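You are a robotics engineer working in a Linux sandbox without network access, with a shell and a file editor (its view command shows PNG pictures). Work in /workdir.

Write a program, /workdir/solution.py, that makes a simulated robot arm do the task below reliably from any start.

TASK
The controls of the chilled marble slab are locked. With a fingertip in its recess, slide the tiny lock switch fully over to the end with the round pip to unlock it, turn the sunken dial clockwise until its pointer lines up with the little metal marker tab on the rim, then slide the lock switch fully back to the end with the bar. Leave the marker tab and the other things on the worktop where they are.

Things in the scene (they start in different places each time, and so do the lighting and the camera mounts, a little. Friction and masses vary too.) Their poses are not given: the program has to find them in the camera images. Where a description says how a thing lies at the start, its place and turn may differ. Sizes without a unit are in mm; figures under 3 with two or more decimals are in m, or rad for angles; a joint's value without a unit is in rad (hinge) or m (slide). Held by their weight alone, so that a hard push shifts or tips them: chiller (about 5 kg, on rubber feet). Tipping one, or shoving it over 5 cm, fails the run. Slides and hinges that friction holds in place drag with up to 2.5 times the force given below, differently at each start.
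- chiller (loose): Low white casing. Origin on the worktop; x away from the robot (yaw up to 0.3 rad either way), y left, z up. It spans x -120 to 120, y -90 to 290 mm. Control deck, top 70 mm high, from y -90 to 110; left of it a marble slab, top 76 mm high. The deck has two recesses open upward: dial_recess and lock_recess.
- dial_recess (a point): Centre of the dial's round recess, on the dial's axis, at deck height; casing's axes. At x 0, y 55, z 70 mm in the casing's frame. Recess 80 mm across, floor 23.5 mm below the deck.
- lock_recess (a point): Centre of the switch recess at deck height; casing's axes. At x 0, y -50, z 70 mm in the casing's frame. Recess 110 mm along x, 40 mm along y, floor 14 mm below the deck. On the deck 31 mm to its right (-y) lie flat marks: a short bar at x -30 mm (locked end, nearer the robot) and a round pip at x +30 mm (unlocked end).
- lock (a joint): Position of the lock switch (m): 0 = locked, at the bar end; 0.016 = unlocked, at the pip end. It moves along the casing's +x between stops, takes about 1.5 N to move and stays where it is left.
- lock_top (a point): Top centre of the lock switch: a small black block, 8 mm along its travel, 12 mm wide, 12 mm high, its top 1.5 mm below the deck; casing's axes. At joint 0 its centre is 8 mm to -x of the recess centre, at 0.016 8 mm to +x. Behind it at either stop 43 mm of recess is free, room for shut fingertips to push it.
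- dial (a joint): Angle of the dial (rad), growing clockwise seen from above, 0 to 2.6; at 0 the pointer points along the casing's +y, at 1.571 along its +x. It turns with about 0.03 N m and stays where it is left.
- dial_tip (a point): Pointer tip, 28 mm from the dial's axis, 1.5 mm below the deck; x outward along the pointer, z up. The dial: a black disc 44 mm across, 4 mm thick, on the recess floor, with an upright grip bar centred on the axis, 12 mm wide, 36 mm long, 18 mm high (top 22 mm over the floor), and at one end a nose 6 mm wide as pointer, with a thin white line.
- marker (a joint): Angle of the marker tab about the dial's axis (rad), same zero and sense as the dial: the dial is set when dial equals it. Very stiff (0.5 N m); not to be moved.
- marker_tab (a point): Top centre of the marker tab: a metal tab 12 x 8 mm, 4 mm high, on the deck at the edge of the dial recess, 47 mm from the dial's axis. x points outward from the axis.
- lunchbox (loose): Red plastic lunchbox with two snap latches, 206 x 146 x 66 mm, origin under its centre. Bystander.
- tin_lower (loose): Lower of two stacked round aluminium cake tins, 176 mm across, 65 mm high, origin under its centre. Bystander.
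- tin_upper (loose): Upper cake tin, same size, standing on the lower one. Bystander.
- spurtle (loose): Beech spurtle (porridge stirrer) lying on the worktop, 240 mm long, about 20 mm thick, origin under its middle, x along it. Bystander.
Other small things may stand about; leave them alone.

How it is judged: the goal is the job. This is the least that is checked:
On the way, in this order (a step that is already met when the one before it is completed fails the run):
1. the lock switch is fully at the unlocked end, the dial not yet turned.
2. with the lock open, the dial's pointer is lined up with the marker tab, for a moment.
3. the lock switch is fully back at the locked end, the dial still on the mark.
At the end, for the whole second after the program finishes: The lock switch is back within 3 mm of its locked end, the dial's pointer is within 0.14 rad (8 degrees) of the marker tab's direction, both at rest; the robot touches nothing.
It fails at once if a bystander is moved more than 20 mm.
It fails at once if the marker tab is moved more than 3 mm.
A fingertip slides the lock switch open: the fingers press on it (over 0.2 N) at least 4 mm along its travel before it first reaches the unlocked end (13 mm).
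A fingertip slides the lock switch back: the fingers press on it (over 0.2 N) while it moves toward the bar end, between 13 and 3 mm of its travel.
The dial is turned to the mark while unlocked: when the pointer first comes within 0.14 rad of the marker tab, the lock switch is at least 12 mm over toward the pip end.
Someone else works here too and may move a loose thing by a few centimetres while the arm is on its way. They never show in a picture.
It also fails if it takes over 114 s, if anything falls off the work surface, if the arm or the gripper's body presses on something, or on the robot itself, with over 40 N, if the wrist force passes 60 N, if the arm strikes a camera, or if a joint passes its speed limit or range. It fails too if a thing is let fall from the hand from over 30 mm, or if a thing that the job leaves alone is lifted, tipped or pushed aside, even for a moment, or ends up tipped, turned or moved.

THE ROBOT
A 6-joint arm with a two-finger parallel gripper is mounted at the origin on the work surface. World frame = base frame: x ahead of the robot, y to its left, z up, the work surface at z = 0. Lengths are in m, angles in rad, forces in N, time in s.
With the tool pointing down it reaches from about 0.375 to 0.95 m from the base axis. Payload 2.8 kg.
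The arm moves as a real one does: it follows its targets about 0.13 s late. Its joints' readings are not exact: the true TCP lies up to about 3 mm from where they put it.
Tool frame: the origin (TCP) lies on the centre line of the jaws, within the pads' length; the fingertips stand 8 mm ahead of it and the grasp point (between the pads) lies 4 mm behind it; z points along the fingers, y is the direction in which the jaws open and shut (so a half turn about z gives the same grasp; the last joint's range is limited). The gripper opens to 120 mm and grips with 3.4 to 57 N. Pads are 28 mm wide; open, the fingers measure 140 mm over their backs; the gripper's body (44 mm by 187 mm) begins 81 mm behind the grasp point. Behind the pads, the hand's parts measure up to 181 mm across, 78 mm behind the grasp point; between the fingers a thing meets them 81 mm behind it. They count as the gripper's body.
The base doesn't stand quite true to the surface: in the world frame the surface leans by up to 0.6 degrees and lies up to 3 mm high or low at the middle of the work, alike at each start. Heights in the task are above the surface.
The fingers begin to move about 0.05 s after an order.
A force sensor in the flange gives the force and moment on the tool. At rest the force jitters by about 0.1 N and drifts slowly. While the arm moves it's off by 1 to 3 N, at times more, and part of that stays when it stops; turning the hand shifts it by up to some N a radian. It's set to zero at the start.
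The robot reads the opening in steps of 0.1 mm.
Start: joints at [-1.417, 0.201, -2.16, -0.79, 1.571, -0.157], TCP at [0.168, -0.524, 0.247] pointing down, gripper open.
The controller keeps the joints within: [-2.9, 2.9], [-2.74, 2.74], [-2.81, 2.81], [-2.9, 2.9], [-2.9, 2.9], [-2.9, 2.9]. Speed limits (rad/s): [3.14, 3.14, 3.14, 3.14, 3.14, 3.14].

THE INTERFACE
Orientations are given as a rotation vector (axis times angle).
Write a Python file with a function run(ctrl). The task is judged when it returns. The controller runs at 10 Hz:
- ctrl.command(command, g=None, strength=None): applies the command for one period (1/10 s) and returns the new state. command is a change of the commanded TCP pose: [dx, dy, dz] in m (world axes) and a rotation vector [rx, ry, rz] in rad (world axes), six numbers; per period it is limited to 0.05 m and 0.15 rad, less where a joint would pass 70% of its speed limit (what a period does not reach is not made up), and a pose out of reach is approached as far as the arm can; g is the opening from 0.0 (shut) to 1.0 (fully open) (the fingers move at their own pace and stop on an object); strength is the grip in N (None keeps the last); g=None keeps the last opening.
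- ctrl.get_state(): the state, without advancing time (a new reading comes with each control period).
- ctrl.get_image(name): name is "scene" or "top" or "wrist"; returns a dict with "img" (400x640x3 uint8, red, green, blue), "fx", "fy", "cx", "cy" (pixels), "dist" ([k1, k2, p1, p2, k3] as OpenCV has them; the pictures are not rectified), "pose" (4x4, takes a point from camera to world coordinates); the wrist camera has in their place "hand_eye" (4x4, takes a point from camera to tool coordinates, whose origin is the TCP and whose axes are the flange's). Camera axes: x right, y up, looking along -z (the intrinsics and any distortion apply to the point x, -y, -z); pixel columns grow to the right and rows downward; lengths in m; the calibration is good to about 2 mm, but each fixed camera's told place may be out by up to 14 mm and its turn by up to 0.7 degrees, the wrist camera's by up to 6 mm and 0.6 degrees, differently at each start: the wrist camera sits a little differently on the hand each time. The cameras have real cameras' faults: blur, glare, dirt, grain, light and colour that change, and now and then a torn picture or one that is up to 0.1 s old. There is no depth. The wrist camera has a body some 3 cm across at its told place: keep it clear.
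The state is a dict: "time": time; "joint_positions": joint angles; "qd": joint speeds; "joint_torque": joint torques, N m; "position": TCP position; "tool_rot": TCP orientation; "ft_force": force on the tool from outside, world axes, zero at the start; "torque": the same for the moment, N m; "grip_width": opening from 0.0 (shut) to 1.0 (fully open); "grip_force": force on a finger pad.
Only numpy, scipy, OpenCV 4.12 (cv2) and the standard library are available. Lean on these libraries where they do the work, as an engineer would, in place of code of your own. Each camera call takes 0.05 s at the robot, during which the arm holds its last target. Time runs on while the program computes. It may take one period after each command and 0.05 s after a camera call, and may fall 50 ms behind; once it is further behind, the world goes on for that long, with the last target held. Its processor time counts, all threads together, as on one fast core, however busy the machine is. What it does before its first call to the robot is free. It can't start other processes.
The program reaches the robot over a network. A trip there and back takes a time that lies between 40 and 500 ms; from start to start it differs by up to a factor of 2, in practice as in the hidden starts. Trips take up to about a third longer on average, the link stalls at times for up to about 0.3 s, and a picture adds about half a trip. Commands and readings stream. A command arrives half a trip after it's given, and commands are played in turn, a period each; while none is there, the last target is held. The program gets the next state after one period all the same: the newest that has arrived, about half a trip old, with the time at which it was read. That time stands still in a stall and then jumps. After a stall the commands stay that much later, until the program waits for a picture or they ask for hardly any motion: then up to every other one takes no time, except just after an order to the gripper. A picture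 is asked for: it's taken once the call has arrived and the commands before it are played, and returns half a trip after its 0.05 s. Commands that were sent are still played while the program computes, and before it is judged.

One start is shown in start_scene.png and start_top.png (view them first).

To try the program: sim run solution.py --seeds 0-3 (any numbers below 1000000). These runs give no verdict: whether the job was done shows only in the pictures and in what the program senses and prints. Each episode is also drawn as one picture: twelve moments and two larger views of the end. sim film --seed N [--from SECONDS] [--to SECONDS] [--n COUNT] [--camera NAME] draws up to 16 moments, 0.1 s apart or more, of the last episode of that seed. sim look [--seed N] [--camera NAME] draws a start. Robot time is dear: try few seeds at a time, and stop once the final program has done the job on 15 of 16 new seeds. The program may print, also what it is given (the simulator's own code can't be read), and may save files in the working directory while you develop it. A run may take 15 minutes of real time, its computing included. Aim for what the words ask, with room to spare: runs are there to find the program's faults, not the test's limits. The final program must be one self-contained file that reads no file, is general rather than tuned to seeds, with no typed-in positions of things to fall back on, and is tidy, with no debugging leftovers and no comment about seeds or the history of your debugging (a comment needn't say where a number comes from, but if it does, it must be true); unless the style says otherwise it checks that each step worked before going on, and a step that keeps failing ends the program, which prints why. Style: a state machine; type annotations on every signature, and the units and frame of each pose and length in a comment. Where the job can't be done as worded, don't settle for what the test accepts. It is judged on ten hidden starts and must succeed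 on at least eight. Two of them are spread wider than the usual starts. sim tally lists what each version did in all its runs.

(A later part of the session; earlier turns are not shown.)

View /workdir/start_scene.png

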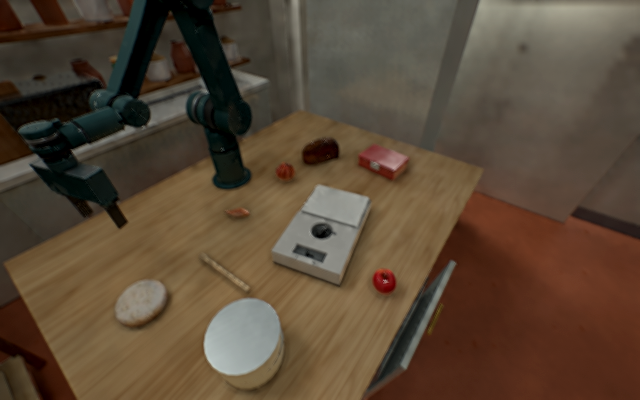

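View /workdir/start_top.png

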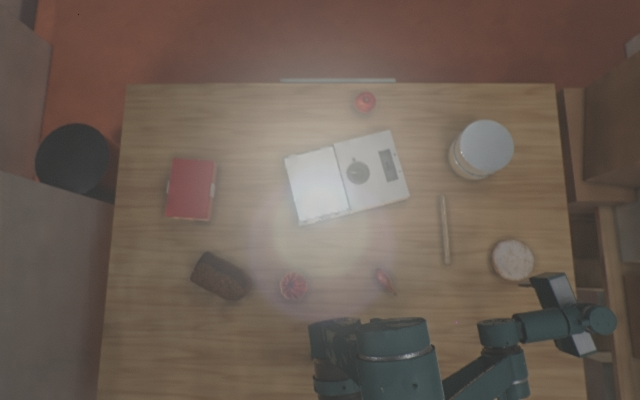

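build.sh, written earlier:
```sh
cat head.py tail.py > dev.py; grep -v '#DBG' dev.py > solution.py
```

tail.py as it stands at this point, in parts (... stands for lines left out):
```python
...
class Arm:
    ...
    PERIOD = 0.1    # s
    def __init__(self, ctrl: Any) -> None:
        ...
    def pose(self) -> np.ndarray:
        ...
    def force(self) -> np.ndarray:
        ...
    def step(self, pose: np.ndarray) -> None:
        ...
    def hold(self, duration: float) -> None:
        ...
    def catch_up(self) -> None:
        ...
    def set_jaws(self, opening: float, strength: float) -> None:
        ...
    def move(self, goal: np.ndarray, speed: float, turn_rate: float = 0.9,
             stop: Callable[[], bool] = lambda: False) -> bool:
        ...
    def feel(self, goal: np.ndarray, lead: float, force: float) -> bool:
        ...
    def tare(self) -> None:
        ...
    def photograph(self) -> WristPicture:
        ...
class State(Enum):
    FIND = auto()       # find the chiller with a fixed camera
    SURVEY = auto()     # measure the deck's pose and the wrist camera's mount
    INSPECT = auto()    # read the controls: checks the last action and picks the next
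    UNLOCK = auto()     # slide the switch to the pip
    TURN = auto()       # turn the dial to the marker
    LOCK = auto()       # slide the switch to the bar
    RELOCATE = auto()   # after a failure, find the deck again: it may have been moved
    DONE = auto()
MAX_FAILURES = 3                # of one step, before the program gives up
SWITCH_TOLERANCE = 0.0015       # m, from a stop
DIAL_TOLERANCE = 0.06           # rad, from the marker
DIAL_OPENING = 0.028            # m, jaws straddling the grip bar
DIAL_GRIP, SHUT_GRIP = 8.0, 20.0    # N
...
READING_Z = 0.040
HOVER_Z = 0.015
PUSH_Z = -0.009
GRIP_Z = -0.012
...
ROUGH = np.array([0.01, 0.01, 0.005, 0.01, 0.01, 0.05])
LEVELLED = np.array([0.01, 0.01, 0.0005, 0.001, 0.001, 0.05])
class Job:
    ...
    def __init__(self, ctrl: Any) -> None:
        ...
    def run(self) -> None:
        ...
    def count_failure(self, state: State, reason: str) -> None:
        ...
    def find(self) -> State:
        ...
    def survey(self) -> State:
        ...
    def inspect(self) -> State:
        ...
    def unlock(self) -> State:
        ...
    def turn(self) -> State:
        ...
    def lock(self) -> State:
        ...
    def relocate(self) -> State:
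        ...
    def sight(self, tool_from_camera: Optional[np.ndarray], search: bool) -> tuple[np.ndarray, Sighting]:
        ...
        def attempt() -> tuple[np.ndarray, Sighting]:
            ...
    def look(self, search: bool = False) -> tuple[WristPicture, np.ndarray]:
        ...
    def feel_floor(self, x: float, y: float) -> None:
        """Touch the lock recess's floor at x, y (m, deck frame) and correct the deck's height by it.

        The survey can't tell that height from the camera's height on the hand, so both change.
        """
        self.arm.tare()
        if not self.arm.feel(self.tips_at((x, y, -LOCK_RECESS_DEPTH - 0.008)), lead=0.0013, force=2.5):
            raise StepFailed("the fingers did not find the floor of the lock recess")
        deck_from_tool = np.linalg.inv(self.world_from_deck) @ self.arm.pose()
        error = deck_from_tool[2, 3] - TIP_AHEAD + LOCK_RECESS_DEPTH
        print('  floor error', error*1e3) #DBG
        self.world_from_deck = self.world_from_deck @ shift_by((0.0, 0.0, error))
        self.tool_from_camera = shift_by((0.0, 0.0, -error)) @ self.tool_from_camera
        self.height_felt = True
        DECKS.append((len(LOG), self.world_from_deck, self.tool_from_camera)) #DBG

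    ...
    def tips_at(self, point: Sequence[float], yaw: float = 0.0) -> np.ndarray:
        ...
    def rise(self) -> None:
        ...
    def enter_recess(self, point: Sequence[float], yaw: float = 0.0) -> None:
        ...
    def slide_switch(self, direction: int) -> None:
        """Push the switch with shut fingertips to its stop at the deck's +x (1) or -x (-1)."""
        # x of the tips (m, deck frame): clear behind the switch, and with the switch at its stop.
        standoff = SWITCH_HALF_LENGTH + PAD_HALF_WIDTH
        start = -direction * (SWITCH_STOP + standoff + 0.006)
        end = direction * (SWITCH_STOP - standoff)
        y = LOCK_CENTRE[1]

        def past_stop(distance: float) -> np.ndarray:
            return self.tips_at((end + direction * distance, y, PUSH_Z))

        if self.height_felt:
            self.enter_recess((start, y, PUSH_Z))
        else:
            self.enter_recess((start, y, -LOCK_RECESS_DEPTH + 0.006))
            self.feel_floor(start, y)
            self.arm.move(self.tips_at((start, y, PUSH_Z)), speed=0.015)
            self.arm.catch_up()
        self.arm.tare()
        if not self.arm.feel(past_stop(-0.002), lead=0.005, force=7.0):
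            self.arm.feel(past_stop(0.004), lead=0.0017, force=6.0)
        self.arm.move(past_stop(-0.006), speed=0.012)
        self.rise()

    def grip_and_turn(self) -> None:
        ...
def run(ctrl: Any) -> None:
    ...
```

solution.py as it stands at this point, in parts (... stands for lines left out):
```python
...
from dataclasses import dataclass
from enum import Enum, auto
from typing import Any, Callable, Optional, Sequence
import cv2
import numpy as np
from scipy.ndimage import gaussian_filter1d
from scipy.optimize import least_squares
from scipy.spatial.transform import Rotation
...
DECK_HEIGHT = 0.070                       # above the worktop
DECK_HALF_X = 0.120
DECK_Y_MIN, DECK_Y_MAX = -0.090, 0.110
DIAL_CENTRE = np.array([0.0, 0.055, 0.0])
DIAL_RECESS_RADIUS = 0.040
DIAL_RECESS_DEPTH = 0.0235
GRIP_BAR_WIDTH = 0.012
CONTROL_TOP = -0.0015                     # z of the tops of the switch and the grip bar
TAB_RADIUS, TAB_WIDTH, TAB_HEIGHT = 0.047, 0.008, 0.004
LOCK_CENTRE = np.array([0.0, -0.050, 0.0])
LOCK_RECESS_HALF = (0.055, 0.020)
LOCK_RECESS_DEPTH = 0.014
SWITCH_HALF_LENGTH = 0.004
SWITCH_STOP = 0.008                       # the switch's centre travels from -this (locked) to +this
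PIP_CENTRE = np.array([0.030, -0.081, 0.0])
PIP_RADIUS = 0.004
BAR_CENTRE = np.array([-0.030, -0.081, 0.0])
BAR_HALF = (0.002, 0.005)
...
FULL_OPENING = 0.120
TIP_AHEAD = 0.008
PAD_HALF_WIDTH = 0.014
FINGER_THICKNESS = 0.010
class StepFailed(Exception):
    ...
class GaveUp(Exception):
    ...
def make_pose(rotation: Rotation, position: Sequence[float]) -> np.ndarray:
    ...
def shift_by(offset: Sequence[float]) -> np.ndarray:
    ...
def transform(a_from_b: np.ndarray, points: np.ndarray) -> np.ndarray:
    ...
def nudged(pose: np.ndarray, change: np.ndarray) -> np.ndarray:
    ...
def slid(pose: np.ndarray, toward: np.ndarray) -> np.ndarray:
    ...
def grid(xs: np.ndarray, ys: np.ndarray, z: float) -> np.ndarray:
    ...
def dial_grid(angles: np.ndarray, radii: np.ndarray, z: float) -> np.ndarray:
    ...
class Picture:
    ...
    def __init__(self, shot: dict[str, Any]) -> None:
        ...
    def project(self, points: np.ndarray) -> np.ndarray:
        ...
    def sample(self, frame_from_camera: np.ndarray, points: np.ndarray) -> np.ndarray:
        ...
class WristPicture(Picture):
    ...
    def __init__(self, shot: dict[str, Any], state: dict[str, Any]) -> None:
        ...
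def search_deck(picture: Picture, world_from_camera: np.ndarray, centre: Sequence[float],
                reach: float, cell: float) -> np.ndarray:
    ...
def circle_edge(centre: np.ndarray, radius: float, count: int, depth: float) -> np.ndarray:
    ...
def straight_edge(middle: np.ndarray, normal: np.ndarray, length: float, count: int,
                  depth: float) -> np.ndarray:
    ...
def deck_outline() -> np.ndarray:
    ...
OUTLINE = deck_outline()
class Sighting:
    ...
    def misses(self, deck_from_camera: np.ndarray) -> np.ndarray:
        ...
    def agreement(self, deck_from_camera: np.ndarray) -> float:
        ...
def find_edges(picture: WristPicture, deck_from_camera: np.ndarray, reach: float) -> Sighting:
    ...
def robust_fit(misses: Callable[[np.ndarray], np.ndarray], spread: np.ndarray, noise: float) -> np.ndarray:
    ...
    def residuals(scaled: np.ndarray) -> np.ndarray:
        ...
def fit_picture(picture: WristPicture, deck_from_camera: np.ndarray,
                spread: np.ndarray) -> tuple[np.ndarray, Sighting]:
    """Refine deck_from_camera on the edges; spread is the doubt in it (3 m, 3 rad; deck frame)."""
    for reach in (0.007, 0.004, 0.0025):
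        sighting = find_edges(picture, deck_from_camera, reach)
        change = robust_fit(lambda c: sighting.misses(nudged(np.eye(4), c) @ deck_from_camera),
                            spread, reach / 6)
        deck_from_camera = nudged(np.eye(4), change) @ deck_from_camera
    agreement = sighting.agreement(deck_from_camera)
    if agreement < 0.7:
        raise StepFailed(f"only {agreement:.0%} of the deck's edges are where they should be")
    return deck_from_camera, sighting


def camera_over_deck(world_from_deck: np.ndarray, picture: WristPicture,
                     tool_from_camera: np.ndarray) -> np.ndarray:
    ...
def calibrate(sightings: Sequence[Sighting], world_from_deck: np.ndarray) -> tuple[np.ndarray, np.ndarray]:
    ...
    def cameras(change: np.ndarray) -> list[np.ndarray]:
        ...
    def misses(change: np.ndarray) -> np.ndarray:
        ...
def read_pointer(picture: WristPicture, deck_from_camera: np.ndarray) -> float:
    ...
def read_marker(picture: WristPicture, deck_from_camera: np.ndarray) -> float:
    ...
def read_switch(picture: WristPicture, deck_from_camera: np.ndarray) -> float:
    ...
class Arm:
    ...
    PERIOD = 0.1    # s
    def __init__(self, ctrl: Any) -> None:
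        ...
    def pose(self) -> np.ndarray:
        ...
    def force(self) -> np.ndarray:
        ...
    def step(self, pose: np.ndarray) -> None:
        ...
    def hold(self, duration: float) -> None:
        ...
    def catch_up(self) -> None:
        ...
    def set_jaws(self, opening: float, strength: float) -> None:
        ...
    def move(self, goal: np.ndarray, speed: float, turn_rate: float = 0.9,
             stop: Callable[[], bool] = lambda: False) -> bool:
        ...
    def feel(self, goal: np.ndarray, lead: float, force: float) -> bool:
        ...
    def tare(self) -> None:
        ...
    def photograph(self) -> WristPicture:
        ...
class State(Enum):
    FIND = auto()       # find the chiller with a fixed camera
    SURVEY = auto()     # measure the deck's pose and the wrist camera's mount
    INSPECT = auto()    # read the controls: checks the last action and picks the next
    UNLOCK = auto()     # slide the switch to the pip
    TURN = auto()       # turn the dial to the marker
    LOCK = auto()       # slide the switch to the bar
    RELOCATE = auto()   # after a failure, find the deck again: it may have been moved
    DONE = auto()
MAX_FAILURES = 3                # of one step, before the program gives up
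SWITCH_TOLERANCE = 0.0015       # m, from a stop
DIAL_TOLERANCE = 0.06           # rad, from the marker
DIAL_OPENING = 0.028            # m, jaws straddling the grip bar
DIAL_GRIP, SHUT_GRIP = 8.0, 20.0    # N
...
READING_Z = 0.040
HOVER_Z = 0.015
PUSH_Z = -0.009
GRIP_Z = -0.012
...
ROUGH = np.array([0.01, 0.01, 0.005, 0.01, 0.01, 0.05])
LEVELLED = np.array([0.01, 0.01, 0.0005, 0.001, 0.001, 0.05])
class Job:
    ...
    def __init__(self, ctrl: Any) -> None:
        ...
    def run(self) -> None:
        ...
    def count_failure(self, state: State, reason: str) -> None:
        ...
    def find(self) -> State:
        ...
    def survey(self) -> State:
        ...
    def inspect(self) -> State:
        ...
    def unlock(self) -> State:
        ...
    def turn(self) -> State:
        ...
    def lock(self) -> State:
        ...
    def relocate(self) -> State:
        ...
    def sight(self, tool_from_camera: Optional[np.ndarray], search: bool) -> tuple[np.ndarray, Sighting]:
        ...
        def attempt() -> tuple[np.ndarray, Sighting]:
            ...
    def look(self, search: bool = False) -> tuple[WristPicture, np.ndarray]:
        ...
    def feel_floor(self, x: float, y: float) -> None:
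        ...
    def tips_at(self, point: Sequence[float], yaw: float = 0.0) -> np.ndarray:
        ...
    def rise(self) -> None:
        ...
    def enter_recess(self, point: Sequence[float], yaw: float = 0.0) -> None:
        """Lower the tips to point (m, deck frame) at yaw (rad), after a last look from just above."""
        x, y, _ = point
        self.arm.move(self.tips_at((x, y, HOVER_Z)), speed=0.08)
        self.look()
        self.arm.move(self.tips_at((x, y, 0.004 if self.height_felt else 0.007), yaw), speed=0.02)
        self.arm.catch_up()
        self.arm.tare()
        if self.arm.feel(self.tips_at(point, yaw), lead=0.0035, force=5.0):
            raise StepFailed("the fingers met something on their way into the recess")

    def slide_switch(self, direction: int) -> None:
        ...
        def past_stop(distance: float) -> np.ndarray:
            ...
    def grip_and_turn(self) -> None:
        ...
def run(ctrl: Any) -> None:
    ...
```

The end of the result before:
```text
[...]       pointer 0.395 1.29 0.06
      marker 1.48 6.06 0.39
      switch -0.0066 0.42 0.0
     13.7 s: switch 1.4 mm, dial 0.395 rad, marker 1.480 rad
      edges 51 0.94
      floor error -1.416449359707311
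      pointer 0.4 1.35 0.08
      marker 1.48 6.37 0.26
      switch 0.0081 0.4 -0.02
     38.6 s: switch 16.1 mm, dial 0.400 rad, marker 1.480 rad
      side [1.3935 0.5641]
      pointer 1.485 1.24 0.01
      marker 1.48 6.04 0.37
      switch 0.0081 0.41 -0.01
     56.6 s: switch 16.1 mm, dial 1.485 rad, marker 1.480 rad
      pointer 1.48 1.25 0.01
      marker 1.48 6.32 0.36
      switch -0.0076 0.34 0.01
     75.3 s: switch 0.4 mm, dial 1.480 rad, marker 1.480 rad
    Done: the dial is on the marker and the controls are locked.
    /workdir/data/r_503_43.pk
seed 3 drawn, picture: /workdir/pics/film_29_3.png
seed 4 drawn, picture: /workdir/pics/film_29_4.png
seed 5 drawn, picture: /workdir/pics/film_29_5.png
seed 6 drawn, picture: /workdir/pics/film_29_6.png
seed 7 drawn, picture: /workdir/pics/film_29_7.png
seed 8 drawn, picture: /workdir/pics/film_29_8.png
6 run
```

```bash
cd /workdir; sed -i 's/-LOCK_RECESS_DEPTH + 0.006/-LOCK_RECESS_DEPTH \/ 2/; s/-LOCK_RECESS_DEPTH - 0.008/-LOCK_RECESS_DEPTH - 0.010/' tail.py; sh build.sh
cat > t4.py <<'E'
from dev import *
import glob,pickle
np.set_printoptions(precision=3,suppress=True,linewidth=190)
for f in glob.glob('data/s_*'):
    d=pickle.load(open(f,'rb'))
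    try: a,b=[search_deck(Picture(d[n]),d[n]['pose'],(.6,0,.07),.6,.004) for n in('top','scene')]; print((a-b)[:2,3],(a-b)[1,0].round(2))
    except StepFailed as e: print(e)
L,P,D=pickle.load(open('data/r_563_-59.pk','rb'))
for n in (1,2):
  for off in ((.02,0),(0,.02),(.008,.008),(-.04,.03)):
    S=[]
    for i,(im,s) in enumerate(P[:3]):
        p=WristPicture(im,s); S.append(fit_picture(p,camera_over_deck(D[0][1],p,D[0][2]),ROUGH)[1])
        if i<n: p.world_from_tool[:2,3]+=off
    try: calibrate(S,D[0][1]); print('ACCEPTED',n,off)
    except StepFailed as e: print('rejected',n,off)
E
python3 t4.py | grep -v calib | tr '\n' ' '
cp dev.py inj.py; cat >> inj.py <<'E'
_er=Job.enter_recess; _lk=Job.look; N=[0]
def er(self,point,yaw=0.):
    N[0]+=1; case=int(self.marker*1000)
    if N[0]==1 and self.world_from_deck[1,3]<-.1: self.world_from_deck=nudged(self.world_from_deck,np.array([.03,-.025,0,0,0,.08])); print('INJECT before look')
    elif N[0]==1:
        def lk(s,search=False):
            r=_lk(s,search); Job.look=_lk; s.world_from_deck=nudged(s.world_from_deck,np.array([0,.03,0,0,0,0])); print('INJECT after look'); return r
        Job.look=lk
    _er(self,point,yaw)
Job.enter_recess=er
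E
sim run inj.py --seeds 6-7 | grep -v -e sync -e pointer -e '  marker' -e '  switch'; sim film --seed 5 --from 28 --to 80 --n 12 --camera wrist
```

View /workdir/pics/film_29_3.png

```text
  match 0.97   match 0.96 [-0.004 -0.004] 0.0   match 0.94   match 0.96 [0. 0.] 0.0   match 0.96   match 0.91 [-0.024  0.028] 0.0   match 0.96   match 0.97 [ 0.004 -0.004] 0.0   match 0.96   match 0.94 [-0.024  0.008] 0.0   match 0.94   match 0.92 [-0.016  0.024] 0.0   match 0.96   match 0.95 [-0.008 -0.008] 0.0   match 0.92   match 0.94 [-0.012  0.016] 0.0   match 0.94   match 0.96 [0.02 0.  ] 0.0   match 0.95   match 0.96 [-0.012 -0.008] 0.0   match 0.93   match 0.92 [-0.004  0.016] 0.04   match 0.94   match 0.94 [0.004 0.008] 0.0   match 0.96   match 0.95 [ 0.012 -0.004] 0.0   match 0.95   match 0.94 [ 0.012 -0.004] 0.0   match 0.94   match 0.95 [0.012 0.016] 0.0   match 0.95   match 0.94 [-0.008  0.008] 0.0   edges 105 1.0   edges 92 1.0   edges 79 1.0 rejected 1 (0.02, 0)   edges 105 1.0   edges 92 1.0   edges 79 1.0 rejected 1 (0, 0.02)   edges 105 1.0   edges 92 1.0   edges 79 1.0 rejected 1 (0.008, 0.008)   edges 105 1.0   edges 92 1.0   edges 79 1.0 rejected 1 (-0.04, 0.03)   edges 105 1.0   edges 92 1.0   edges 79 1.0 rejected 2 (0.02, 0)   edges 105 1.0   edges 92 1.0   edges 79 1.0 rejected 2 (0, 0.02)   edges 105 1.0   edges 92 1.0   edges 79 1.0 rejected 2 (0.008, 0.008)   edges 105 1.0   edges 92 1.0   edges 79 1.0 rejected 2 (-0.04, 0.03) seed 6: ran (86.55 s)
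  peaks (forces smoothed over 0.04 s; joint_speed as a share of its limit): {'wrist_N': 16.93, 'joint_speed': 0.43}
  printed:
      match 0.96
      top [ 0.64  -0.176  0.07 ]
      match 0.89
      edges 106 1.0
      shift [-0.2426  3.7304  0.    ]
      match 0.89
      edges 92 1.0
      shift [ 2.4072 -1.603   0.    ]
      match 0.89
      edges 79 1.0
      shift [-1.3043  0.8981  0.    ]
      calib [-0.2 -0.5 -0.1  4.1  2.   0.5  0.4  0.1  0.1 -0.1  0.4 -0.3 -0.3 -0.5  0.2] 0.9999999999999999 [ 0.0124  0.0007  0.9999  0.6411 -0.1729  0.0702]
      edges 69 1.0
      shift [ 0.1118 -0.9239 -0.0008]
     13.2 s: switch 1.3 mm, dial 0.495 rad, marker 1.570 rad
    INJECT before look
      edges 63 0.53
      edges 63 0.52
    UNLOCK failed: only 52% of the deck's edges are where they should be
      match 0.8
      edges 114 0.98
      shift [-27.6445  27.0912   0.3254]
      edges 70 1.0
      shift [-0.7962 -0.145   0.01  ]
     21.2 s: switch 1.4 mm, dial 0.500 rad, marker 1.570 rad
      edges 66 1.0
      shift [ 1.0208 -0.1747 -0.0126]
      floor error -4.252921723645558
      edges 70 1.0
      shift [-0.0225  0.3582  0.    ]
     48.6 s: switch 16.0 mm, dial 0.495 rad, marker 1.570 rad
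      edges 42 1.0
      shift [-0.4463 -0.2567  0.0057]
      side [ 4.2948 -1.1055]
      edges 70 1.0
      shift [ 0.4027  0.2808 -0.0052]
     66.3 s: switch 15.9 mm, dial 1.550 rad, marker 1.570 rad
      edges 66 1.0
      shift [-0.0855 -0.6115  0.0015]
      edges 70 1.0
      shift [-0.1585  0.6655  0.0015]
     84.8 s: switch -0.0 mm, dial 1.550 rad, marker 1.570 rad
    Done: the dial is on the marker and the controls are locked.
    /workdir/data/r_641_-173.pk
seed 7: ran (96.66 s)
  peaks (forces smoothed over 0.04 s; joint_speed as a share of its limit): {'wrist_N': 48.97, 'joint_speed': 0.43}
  printed:
      match 0.96
      top [ 0.564 -0.056  0.07 ]
      match 0.92
      edges 105 1.0
      shift [ 0.9036 -1.7513  0.    ]
      match 0.89
      edges 92 1.0
      shift [-3.8138 -1.4367  0.    ]
      match 0.9
      edges 79 1.0
      shift [1.9868 2.711  0.    ]
      calib [ 2.4 -0.1 -0.   3.7  1.8  0.7  0.2 -0.1  0.   0.1  0.2 -0.1 -0.2 -0.1  0. ] 0.9999999999999999 [ 0.0122  0.0055  0.9999  0.5632 -0.0586  0.0689]
      edges 70 1.0
      shift [ 0.4023 -0.5923 -0.0017]
     14.8 s: switch 0.5 mm, dial 0.635 rad, marker 1.305 rad
      edges 51 0.91
      shift [ 0.4013  0.3544 -0.0068]
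    INJECT after look
    UNLOCK failed: the fingers met something on their way into the recess
      match 0.91
      edges 73 1.0
      shift [ -4.7577 -29.784    0.2209]
      edges 70 1.0
      shift [-0.6661  0.2066  0.007 ]
     28.1 s: switch 0.5 mm, dial 0.635 rad, marker 1.310 rad
      edges 51 0.91
      shift [ 0.6242 -0.2216 -0.0064]
      floor error -2.154111784139828
      edges 70 1.0
      shift [-0.076   0.3685 -0.0011]
     57.1 s: switch 16.1 mm, dial 0.635 rad, marker 1.305 rad
      edges 45 1.0
      shift [ 0.5237 -0.6794 -0.0027]
      side [-1.7797 -0.8608]
      edges 70 1.0
      shift [-0.5736  0.6676  0.0034]
     74.8 s: switch 16.1 mm, dial 1.290 rad, marker 1.305 rad
      edges 62 1.0
      shift [ 0.1613 -0.7572  0.0022]
      edges 70 1.0
      shift [-0.2813  0.8021 -0.0009]
     94.8 s: switch 0.2 mm, dial 1.285 rad, marker 1.305 rad
    Done: the dial is on the marker and the controls are locked.
    /workdir/data/r_563_-59.pk
seed 6 drawn, picture: /workdir/pics/film_31_6.png
seed 7 drawn, picture: /workdir/pics/film_31_7.png
2 run
picture: /workdir/pics/part_0_5.png
```

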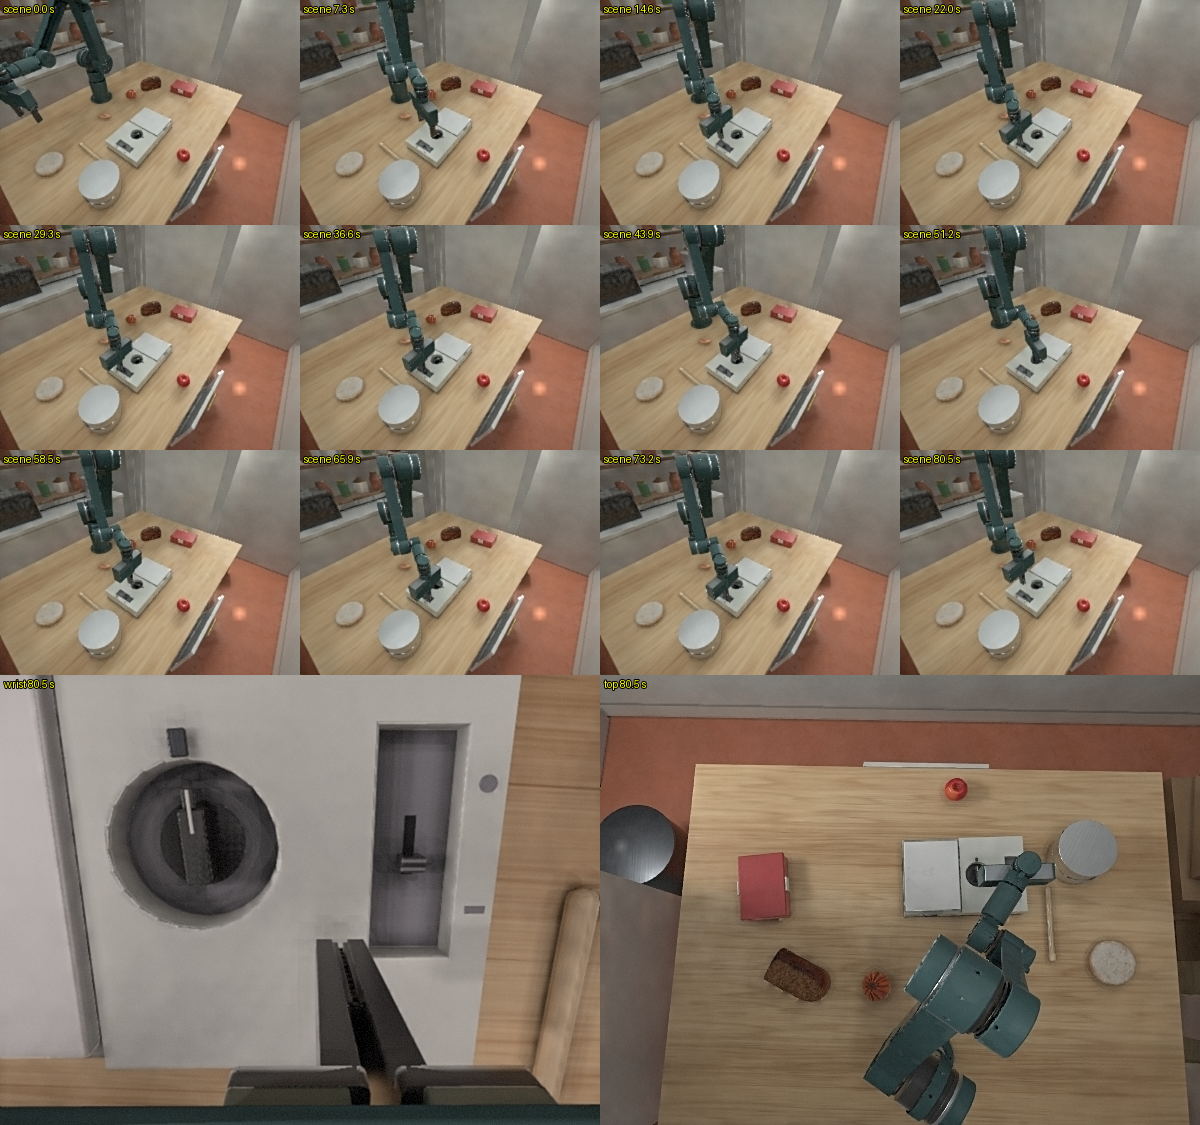

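```bash
cd /workdir; sed -i 's/lead=0.0035, force=5.0/lead=0.0028, force=5.0/' tail.py; sed -i 's/if agreement < 0.7:/if agreement < 0.75:/' head.py; sh build.sh; python3 -c "import solution"; grep -n -e LOG -e PICS -e DECKS -e pickle -e 'print(' solution.py; sed -n '/the arm$/,/^class State/p' solution.py; tail -15 solution.py; sim run solution.py --seeds 100-103
```

```text
510:        print(f"{state.name} failed: {reason}")
539:        print(f"{self.arm.state['time']:5.1f} s: switch {travel * 1000:.1f} mm, "
692:        print("Done: the dial is on the marker and the controls are locked.")
694:        print(f"Gave up. {reason}")
# ---------------------------------------------------------------- the arm

class Arm:
    """Motion of the TCP. Every pose is a world_from_tool (m)."""

    PERIOD = 0.1    # s

    def __init__(self, ctrl: Any) -> None:
        self.ctrl = ctrl
        self.state = ctrl.get_state()
        self.target = self.pose()
        self.force_zero = np.zeros(3)         # N, world frame

    def pose(self) -> np.ndarray:
        """The pose as last read, which lags the target by the network's delay."""
        return make_pose(Rotation.from_rotvec(self.state["tool_rot"]), self.state["position"])

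    def force(self) -> np.ndarray:
        """Force on the tool (N, world frame) since the last tare."""
        return self.state["ft_force"] - self.force_zero

    def step(self, pose: np.ndarray) -> None:
        """Command a nearby pose for one period."""
        turn = Rotation.from_matrix(pose[:3, :3] @ self.target[:3, :3].T).as_rotvec()
        self.state = self.ctrl.command(np.concatenate([pose[:3, 3] - self.target[:3, 3], turn]))
        self.target = pose

    def hold(self, duration: float) -> None:
        """Keep the target for duration (s)."""
        for _ in range(round(duration / self.PERIOD)):
            self.step(self.target)

    def catch_up(self) -> None:
        """Hold until the readings show the effect of everything commanded so far."""
        until = self.state["time"] + 0.9
        while self.state["time"] < until:
            self.step(self.target)

    def set_jaws(self, opening: float, strength: float) -> None:
        """Order an opening (m) and a grip (N)."""
        self.state = self.ctrl.command(np.zeros(6), opening / FULL_OPENING, strength)

    def move(self, goal: np.ndarray, speed: float, turn_rate: float = 0.9,
             stop: Callable[[], bool] = lambda: False) -> bool:
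        """Ease to goal at a mean speed (m/s) and turn rate (rad/s); True if stop() cut it short.

        The path bends around the base, so that a long move stays within the arm's reach.
        """
        start, end = self.target[:3, 3], goal[:3, 3]
        swing = complex(*end[:2]) / complex(*start[:2])
        rotation = Rotation.from_matrix(self.target[:3, :3])
        turn = (Rotation.from_matrix(goal[:3, :3]) * rotation.inv()).as_rotvec()
        duration = max(np.linalg.norm(end - start) / speed, np.linalg.norm(turn) / turn_rate, self.PERIOD)
        for share in np.linspace(0, 1, int(np.ceil(duration / self.PERIOD)) + 1)[1:]:
            eased = share * share * (3 - 2 * share)
            xy, z = complex(*start[:2]) * swing ** eased, start[2] + eased * (end[2] - start[2])
            self.step(make_pose(Rotation.from_rotvec(eased * turn) * rotation, (xy.real, xy.imag, z)))
            if stop():
                return True
        return False

    def feel(self, goal: np.ndarray, lead: float, force: float) -> bool:
        """Creep to goal's position; True if something resists with force (N) first.

        The force is reported too late to stop on, so the target all but halts when it is
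        lead (m) ahead of the last reading. That bounds how hard the stiff arm can press.
        """
        fastest, slowest = 0.008 * self.PERIOD, 0.0004 * self.PERIOD      # m a period
        remaining = np.linalg.norm(goal[:3, 3] - self.target[:3, 3])
        direction = (goal[:3, 3] - self.target[:3, 3]) / remaining
        while remaining > 0:
            ahead = (self.target[:3, 3] - self.state["position"]) @ direction
            advance = min(np.clip((lead - ahead) / 3, slowest, fastest), remaining)
            self.step(shift_by(advance * direction) @ self.target)
            remaining -= advance
            if -self.force() @ direction > force:
                return True
        self.catch_up()
        return bool(-self.force() @ direction > force)

    def tare(self) -> None:
        """Zero the force; the arm must be at rest and touch nothing."""
        readings = []
        for _ in range(3):
            self.step(self.target)
            readings.append(self.state["ft_force"])
        self.force_zero = np.mean(readings, axis=0)

    def photograph(self) -> WristPicture:
        """Come to rest in free air and take a wrist picture."""
        self.hold(0.4)
        for _ in range(3):
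            shot = self.ctrl.get_image("wrist")
            self.step(self.target)
            if np.abs(self.state["qd"]).max() < 0.02:
                # Commands are relative, so this is the moment to shed any offset they have gathered.
                self.target = self.pose()
                return WristPicture(shot, self.state)
        raise StepFailed("the arm does not come to rest")


# ---------------------------------------------------------------- the job

class State(Enum):
        # Giving way to the side load centres the hand on the bar.
        side_load = (self.arm.force() @ self.world_from_deck[:3, :3])[:2]       # N, deck frame
        centre = DIAL_CENTRE[:2] + np.clip(side_load * 0.0001, -0.002, 0.002)   # m, deck frame
        if self.arm.move(self.tips_at((*centre, GRIP_Z), np.pi / 2 - self.marker), speed=0.01, turn_rate=0.4,
                         stop=lambda: np.linalg.norm(self.arm.force()) > 30.0):
            raise StepFailed("the dial pushes back too hard")
        self.arm.hold(0.6)


def run(ctrl: Any) -> None:
    try:
        Job(ctrl).run()
        print("Done: the dial is on the marker and the controls are locked.")
    except GaveUp as reason:
        print(f"Gave up. {reason}")
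seed 100: ran (86.24 s)
  peaks (forces smoothed over 0.04 s; joint_speed as a share of its limit): {'wrist_N': 16.82, 'joint_speed': 0.42}
  printed:
     14.4 s: switch 1.4 mm, dial 0.480 rad, marker 1.620 rad
     43.4 s: switch 15.9 mm, dial 0.475 rad, marker 1.620 rad
     63.5 s: switch 16.1 mm, dial 1.615 rad, marker 1.615 rad
     84.4 s: switch 0.2 mm, dial 1.615 rad, marker 1.615 rad
    Done: the dial is on the marker and the controls are locked.
seed 101: ran (81.76 s)
  peaks (forces smoothed over 0.04 s; joint_speed as a share of its limit): {'wrist_N': 18.9, 'joint_speed': 0.43}
  printed:
     14.2 s: switch 0.5 mm, dial 0.665 rad, marker 1.655 rad
     41.9 s: switch 16.0 mm, dial 0.660 rad, marker 1.650 rad
     60.5 s: switch 16.0 mm, dial 1.635 rad, marker 1.655 rad
     80.0 s: switch 0.2 mm, dial 1.635 rad, marker 1.655 rad
    Done: the dial is on the marker and the controls are locked.
seed 102: ran (76.87 s)
  peaks (forces smoothed over 0.04 s; joint_speed as a share of its limit): {'wrist_N': 16.99, 'joint_speed': 0.44}
  printed:
     14.0 s: switch 1.0 mm, dial 0.420 rad, marker 1.665 rad
     36.6 s: switch 16.0 mm, dial 0.420 rad, marker 1.665 rad
     56.0 s: switch 16.1 mm, dial 1.655 rad, marker 1.665 rad
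     75.1 s: switch 0.2 mm, dial 1.655 rad, marker 1.665 rad
    Done: the dial is on the marker and the controls are locked.
seed 103: ran (78.63 s)
  peaks (forces smoothed over 0.04 s; joint_speed as a share of its limit): {'wrist_N': 16.08, 'joint_speed': 0.44}
  printed:
     12.8 s: switch 1.4 mm, dial 0.250 rad, marker 1.420 rad
     37.5 s: switch 16.1 mm, dial 0.255 rad, marker 1.420 rad
     57.0 s: switch 16.1 mm, dial 1.405 rad, marker 1.420 rad
     76.9 s: switch 0.2 mm, dial 1.410 rad, marker 1.420 rad
    Done: the dial is on the marker and the controls are locked.
seed 100 drawn, picture: /workdir/pics/film_35_100.png
seed 101 drawn, picture: /workdir/pics/film_35_101.png
seed 102 drawn, picture: /workdir/pics/film_35_102.png
seed 103 drawn, picture: /workdir/pics/film_35_103.png
4 run
```

```bash
cd /workdir; sim run solution.py --seeds 104-109 | tee f1.txt
```

```text
seed 104: ran (87.12 s)
  peaks (forces smoothed over 0.04 s; joint_speed as a share of its limit): {'wrist_N': 22.14, 'joint_speed': 0.43}
  printed:
     14.9 s: switch 0.7 mm, dial 0.560 rad, marker 1.605 rad
     44.7 s: switch 16.2 mm, dial 0.565 rad, marker 1.605 rad
     64.4 s: switch 16.2 mm, dial 1.605 rad, marker 1.605 rad
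     85.2 s: switch 0.2 mm, dial 1.600 rad, marker 1.605 rad
    Done: the dial is on the marker and the controls are locked.
seed 105: ran (87.94 s)
  peaks (forces smoothed over 0.04 s; joint_speed as a share of its limit): {'wrist_N': 16.0, 'joint_speed': 0.44}
  printed:
     14.7 s: switch 0.7 mm, dial 0.290 rad, marker 1.665 rad
     44.2 s: switch 16.1 mm, dial 0.290 rad, marker 1.665 rad
     65.3 s: switch 16.1 mm, dial 1.635 rad, marker 1.660 rad
     86.0 s: switch 0.2 mm, dial 1.640 rad, marker 1.665 rad
    Done: the dial is on the marker and the controls are locked.
seed 106: ran (87.45 s)
  peaks (forces smoothed over 0.04 s; joint_speed as a share of its limit): {'wrist_N': 19.8, 'joint_speed': 0.43}
  printed:
     14.8 s: switch 1.5 mm, dial 0.265 rad, marker 1.445 rad
     44.6 s: switch 16.0 mm, dial 0.260 rad, marker 1.445 rad
     65.0 s: switch 16.0 mm, dial 1.435 rad, marker 1.440 rad
     85.6 s: switch 0.1 mm, dial 1.435 rad, marker 1.445 rad
    Done: the dial is on the marker and the controls are locked.
seed 107: ran (81.9 s)
  peaks (forces smoothed over 0.04 s; joint_speed as a share of its limit): {'wrist_N': 15.68, 'joint_speed': 0.42}
  printed:
     13.9 s: switch 0.8 mm, dial 0.220 rad, marker 1.465 rad
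     39.8 s: switch 16.0 mm, dial 0.215 rad, marker 1.465 rad
     60.1 s: switch 16.0 mm, dial 1.445 rad, marker 1.465 rad
     80.1 s: switch 0.2 mm, dial 1.440 rad, marker 1.465 rad
    Done: the dial is on the marker and the controls are locked.
seed 108: ran (83.58 s)
  peaks (forces smoothed over 0.04 s; joint_speed as a share of its limit): {'wrist_N': 16.94, 'joint_speed': 0.43}
  printed:
     14.2 s: switch 0.4 mm, dial 0.225 rad, marker 1.505 rad
     40.3 s: switch 16.0 mm, dial 0.225 rad, marker 1.505 rad
     61.4 s: switch 16.0 mm, dial 1.500 rad, marker 1.505 rad
     81.7 s: switch -0.0 mm, dial 1.500 rad, marker 1.505 rad
    Done: the dial is on the marker and the controls are locked.
seed 109: ran (85.6 s)
  peaks (forces smoothed over 0.04 s; joint_speed as a share of its limit): {'wrist_N': 18.74, 'joint_speed': 0.43}
  printed:
     14.9 s: switch 1.0 mm, dial 0.285 rad, marker 1.375 rad
     43.6 s: switch 16.1 mm, dial 0.285 rad, marker 1.430 rad
     63.4 s: switch 16.0 mm, dial 1.420 rad, marker 1.425 rad
     83.8 s: switch 0.3 mm, dial 1.425 rad, marker 1.430 rad
    Done: the dial is on the marker and the controls are locked.
seed 104 drawn, picture: /workdir/pics/film_41_104.png
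seed 105 drawn, picture: /workdir/pics/film_41_105.png
seed 106 drawn, picture: /workdir/pics/film_41_106.png
seed 107 drawn, picture: /workdir/pics/film_41_107.png
seed 108 drawn, picture: /workdir/pics/film_41_108.png
seed 109 drawn, picture: /workdir/pics/film_41_109.png
6 run
```

```bash
cd /workdir; sim run solution.py --seeds 110-115 | tee f2.txt; sim tally; sim film --seed 109 --from 14.6 --to 43.4 --n 2 --camera wrist; sim film --seed 109 --from 14.6 --to 43.4 --n 12 --camera wrist
```

```text
seed 110: ran (87.64 s)
  peaks (forces smoothed over 0.04 s; joint_speed as a share of its limit): {'wrist_N': 17.69, 'joint_speed': 0.43}
  printed:
     14.7 s: switch 0.5 mm, dial 0.625 rad, marker 1.340 rad
     46.1 s: switch 16.0 mm, dial 0.620 rad, marker 1.335 rad
     65.0 s: switch 16.1 mm, dial 1.315 rad, marker 1.335 rad
     85.8 s: switch 0.2 mm, dial 1.320 rad, marker 1.335 rad
    Done: the dial is on the marker and the controls are locked.
seed 111: ran (82.98 s)
  peaks (forces smoothed over 0.04 s; joint_speed as a share of its limit): {'wrist_N': 17.37, 'joint_speed': 0.43}
  printed:
     13.3 s: switch 1.3 mm, dial 0.250 rad, marker 1.625 rad
     40.8 s: switch 16.1 mm, dial 0.255 rad, marker 1.620 rad
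     61.1 s: switch 16.1 mm, dial 1.610 rad, marker 1.625 rad
     81.2 s: switch 0.2 mm, dial 1.605 rad, marker 1.620 rad
    Done: the dial is on the marker and the controls are locked.
seed 112: ran (81.23 s)
  peaks (forces smoothed over 0.04 s; joint_speed as a share of its limit): {'wrist_N': 18.03, 'joint_speed': 0.44}
  printed:
     13.8 s: switch 0.1 mm, dial 0.440 rad, marker 1.630 rad
     40.7 s: switch 16.1 mm, dial 0.435 rad, marker 1.630 rad
     60.0 s: switch 16.1 mm, dial 1.605 rad, marker 1.630 rad
     79.5 s: switch -0.0 mm, dial 1.605 rad, marker 1.630 rad
    Done: the dial is on the marker and the controls are locked.
seed 113: ran (79.92 s)
  peaks (forces smoothed over 0.04 s; joint_speed as a share of its limit): {'wrist_N': 21.85, 'joint_speed': 0.43}
  printed:
     13.9 s: switch 0.7 mm, dial 0.700 rad, marker 1.505 rad
     40.1 s: switch 16.2 mm, dial 0.700 rad, marker 1.505 rad
     58.4 s: switch 16.0 mm, dial 1.495 rad, marker 1.505 rad
     78.2 s: switch 0.1 mm, dial 1.495 rad, marker 1.505 rad
    Done: the dial is on the marker and the controls are locked.
seed 114: ran (74.34 s)
  peaks (forces smoothed over 0.04 s; joint_speed as a share of its limit): {'wrist_N': 18.84, 'joint_speed': 0.42}
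  printed:
     12.5 s: switch 1.0 mm, dial 0.525 rad, marker 1.485 rad
     35.7 s: switch 16.0 mm, dial 0.525 rad, marker 1.485 rad
     53.7 s: switch 16.0 mm, dial 1.480 rad, marker 1.485 rad
     72.7 s: switch 0.1 mm, dial 1.480 rad, marker 1.485 rad
    Done: the dial is on the marker and the controls are locked.
seed 115: ran (80.48 s)
  peaks (forces smoothed over 0.04 s; joint_speed as a share of its limit): {'wrist_N': 15.33, 'joint_speed': 0.43}
  printed:
     14.1 s: switch 0.1 mm, dial 0.260 rad, marker 1.565 rad
     37.9 s: switch 16.1 mm, dial 0.260 rad, marker 1.560 rad
     58.4 s: switch 16.1 mm, dial 1.555 rad, marker 1.560 rad
     78.7 s: switch 0.1 mm, dial 1.560 rad, marker 1.560 rad
    Done: the dial is on the marker and the controls are locked.
seed 110 drawn, picture: /workdir/pics/film_47_110.png
seed 111 drawn, picture: /workdir/pics/film_47_111.png
seed 112 drawn, picture: /workdir/pics/film_47_112.png
seed 113 drawn, picture: /workdir/pics/film_47_113.png
seed 114 drawn, picture: /workdir/pics/film_47_114.png
seed 115 drawn, picture: /workdir/pics/film_47_115.png
6 run
version 1, p0.py: 16 runs, on seeds 0-15; peak wrist force 0 N, highest fall 0 mm, largest shift of a thing to be left alone 0 mm
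version 2, p1.py: 3 runs, on seeds 0-2; peak wrist force 3 N, highest fall 0 mm, largest shift of a thing to be left alone 0 mm
version 3, dev.py: 1 runs, on seeds 0; peak wrist force 20 N, highest fall 0 mm, largest shift of a thing to be left alone 0 mm
version 4, dev.py: 1 runs, on seeds 0; peak wrist force 17 N, highest fall 0 mm, largest shift of a thing to be left alone 0 mm
version 5, dev.py: 2 runs, on seeds 1-2; peak wrist force 21 N, highest fall 0 mm, largest shift of a thing to be left alone 0 mm
version 6, dev.py: 6 runs, on seeds 3-8; peak wrist force 19 N, highest fall 0 mm, largest shift of a thing to be left alone 0 mm
version 7, inj.py: 2 runs, on seeds 6-7; peak wrist force 49 N, highest fall 0 mm, largest shift of a thing to be left alone 0 mm
version 8, solution.py as it stands: 16 runs, on seeds 100-115; peak wrist force 22 N, highest fall 0 mm, largest shift of a thing to be left alone 0 mm
picture: /workdir/pics/part_1_109.png
picture: /workdir/pics/part_2_109.png
```

View /workdir/pics/part_1_109.png

View /workdir/pics/part_2_109.png

```bash
cd /workdir; python3 -c "
import cv2,numpy as np,glob
im=[cv2.resize(cv2.imread(glob.glob(f'pics/film_*_{s}.png')[0])[675:,:600],(400,300)) for s in range(100,116)]
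cv2.imwrite('m.png',np.vstack([np.hstack(im[i:i+4]) for i in range(0,16,4)]))"
```

View /workdir/m.png

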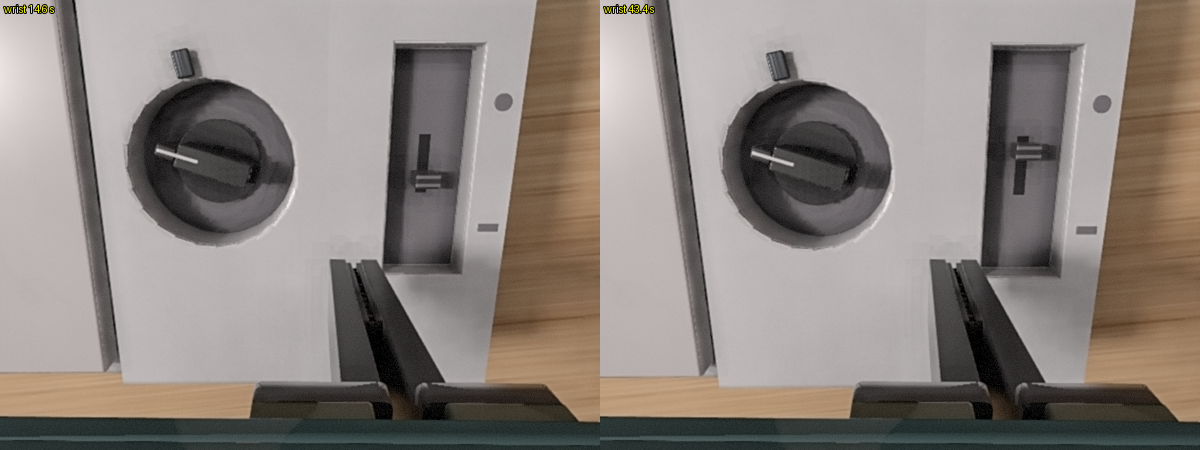

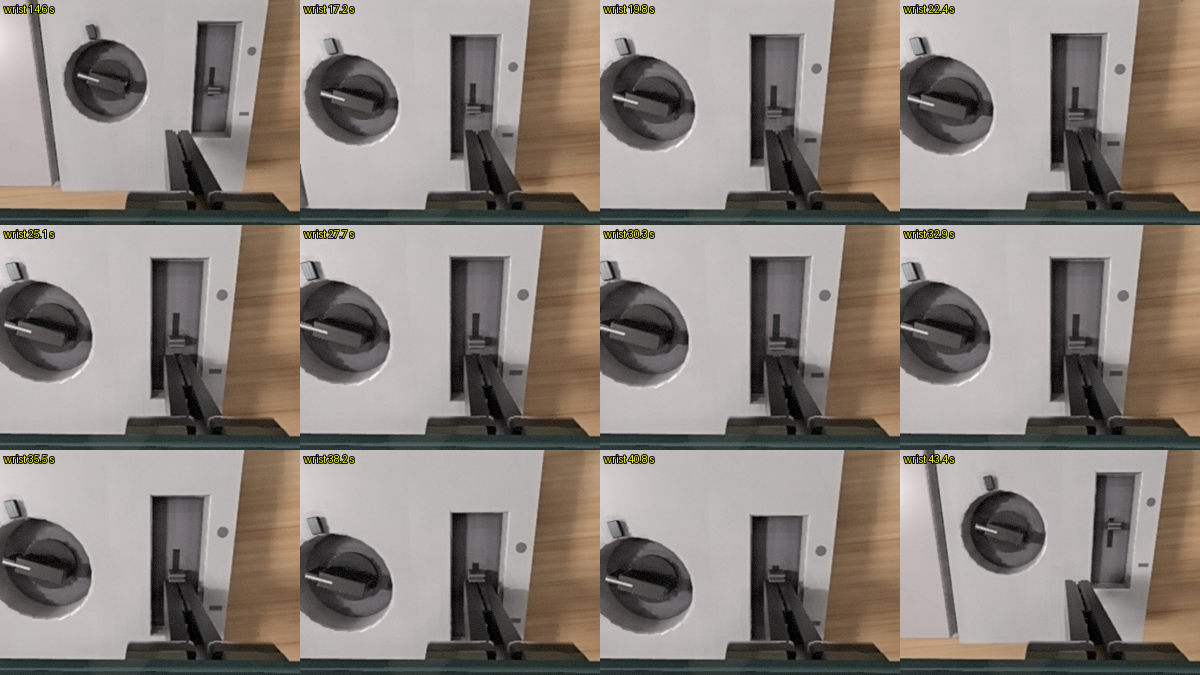

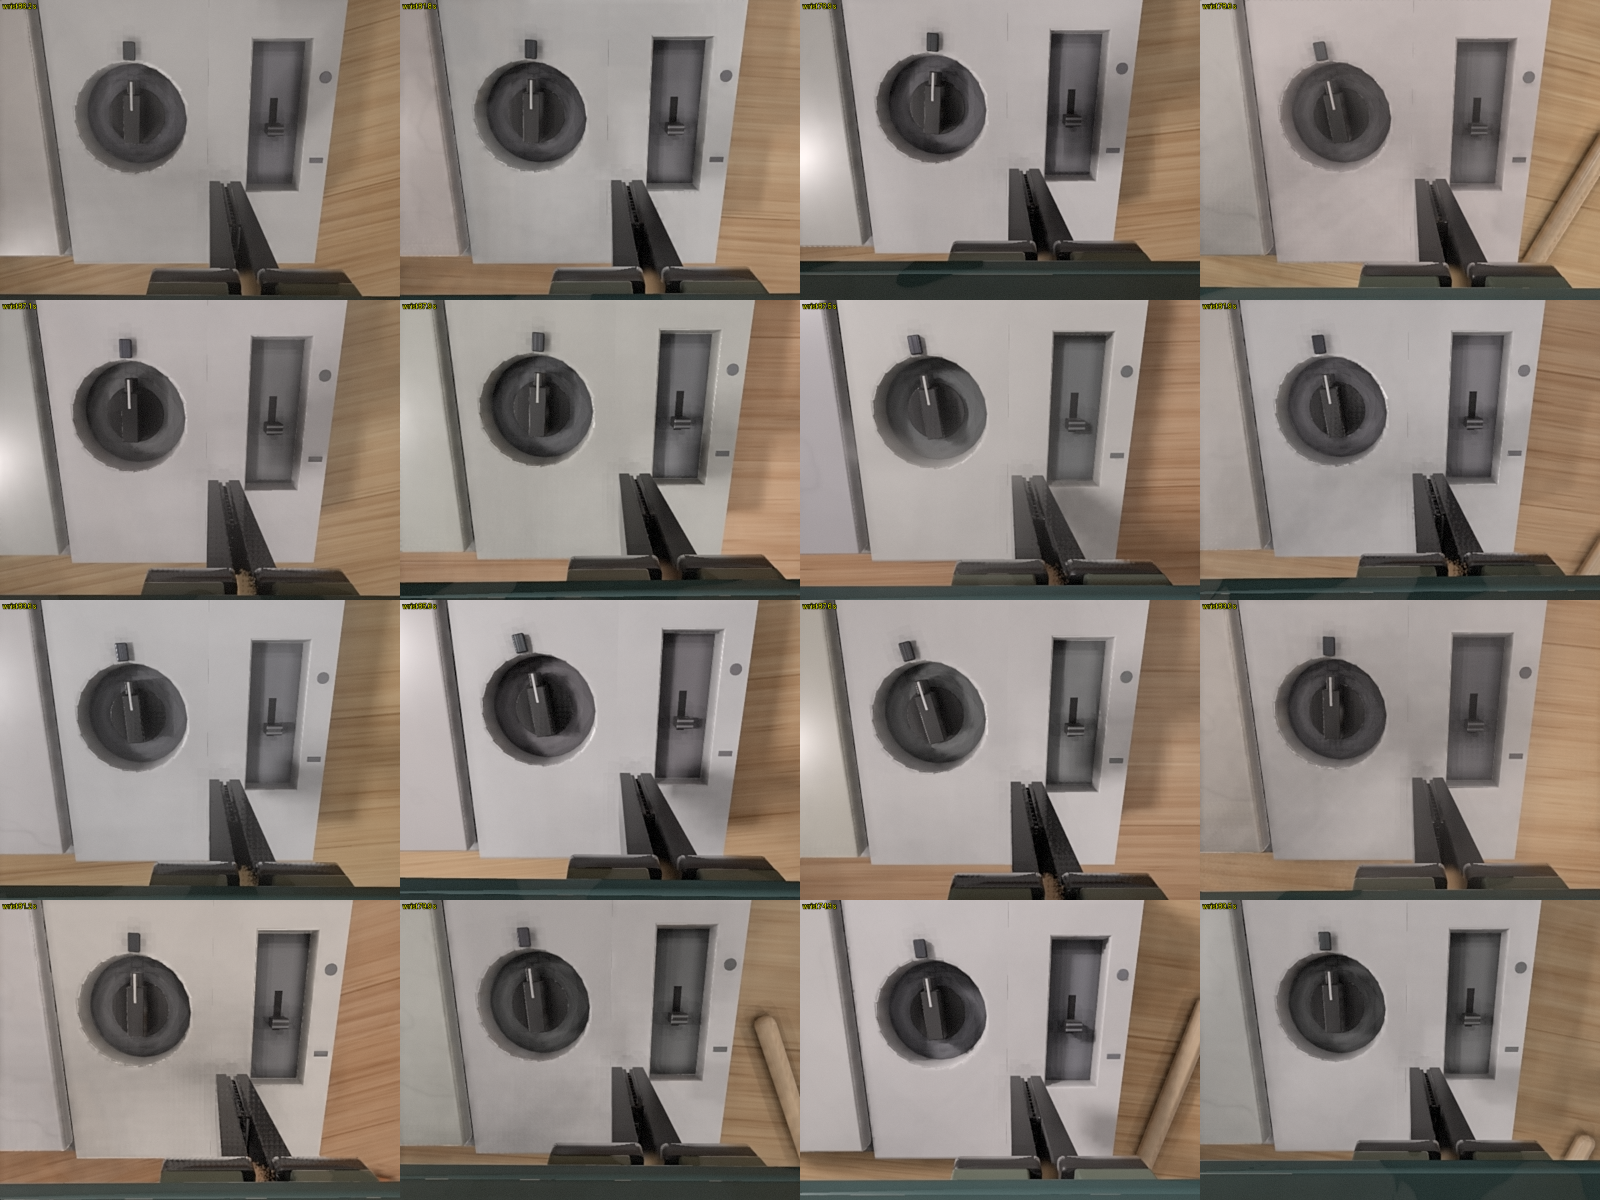

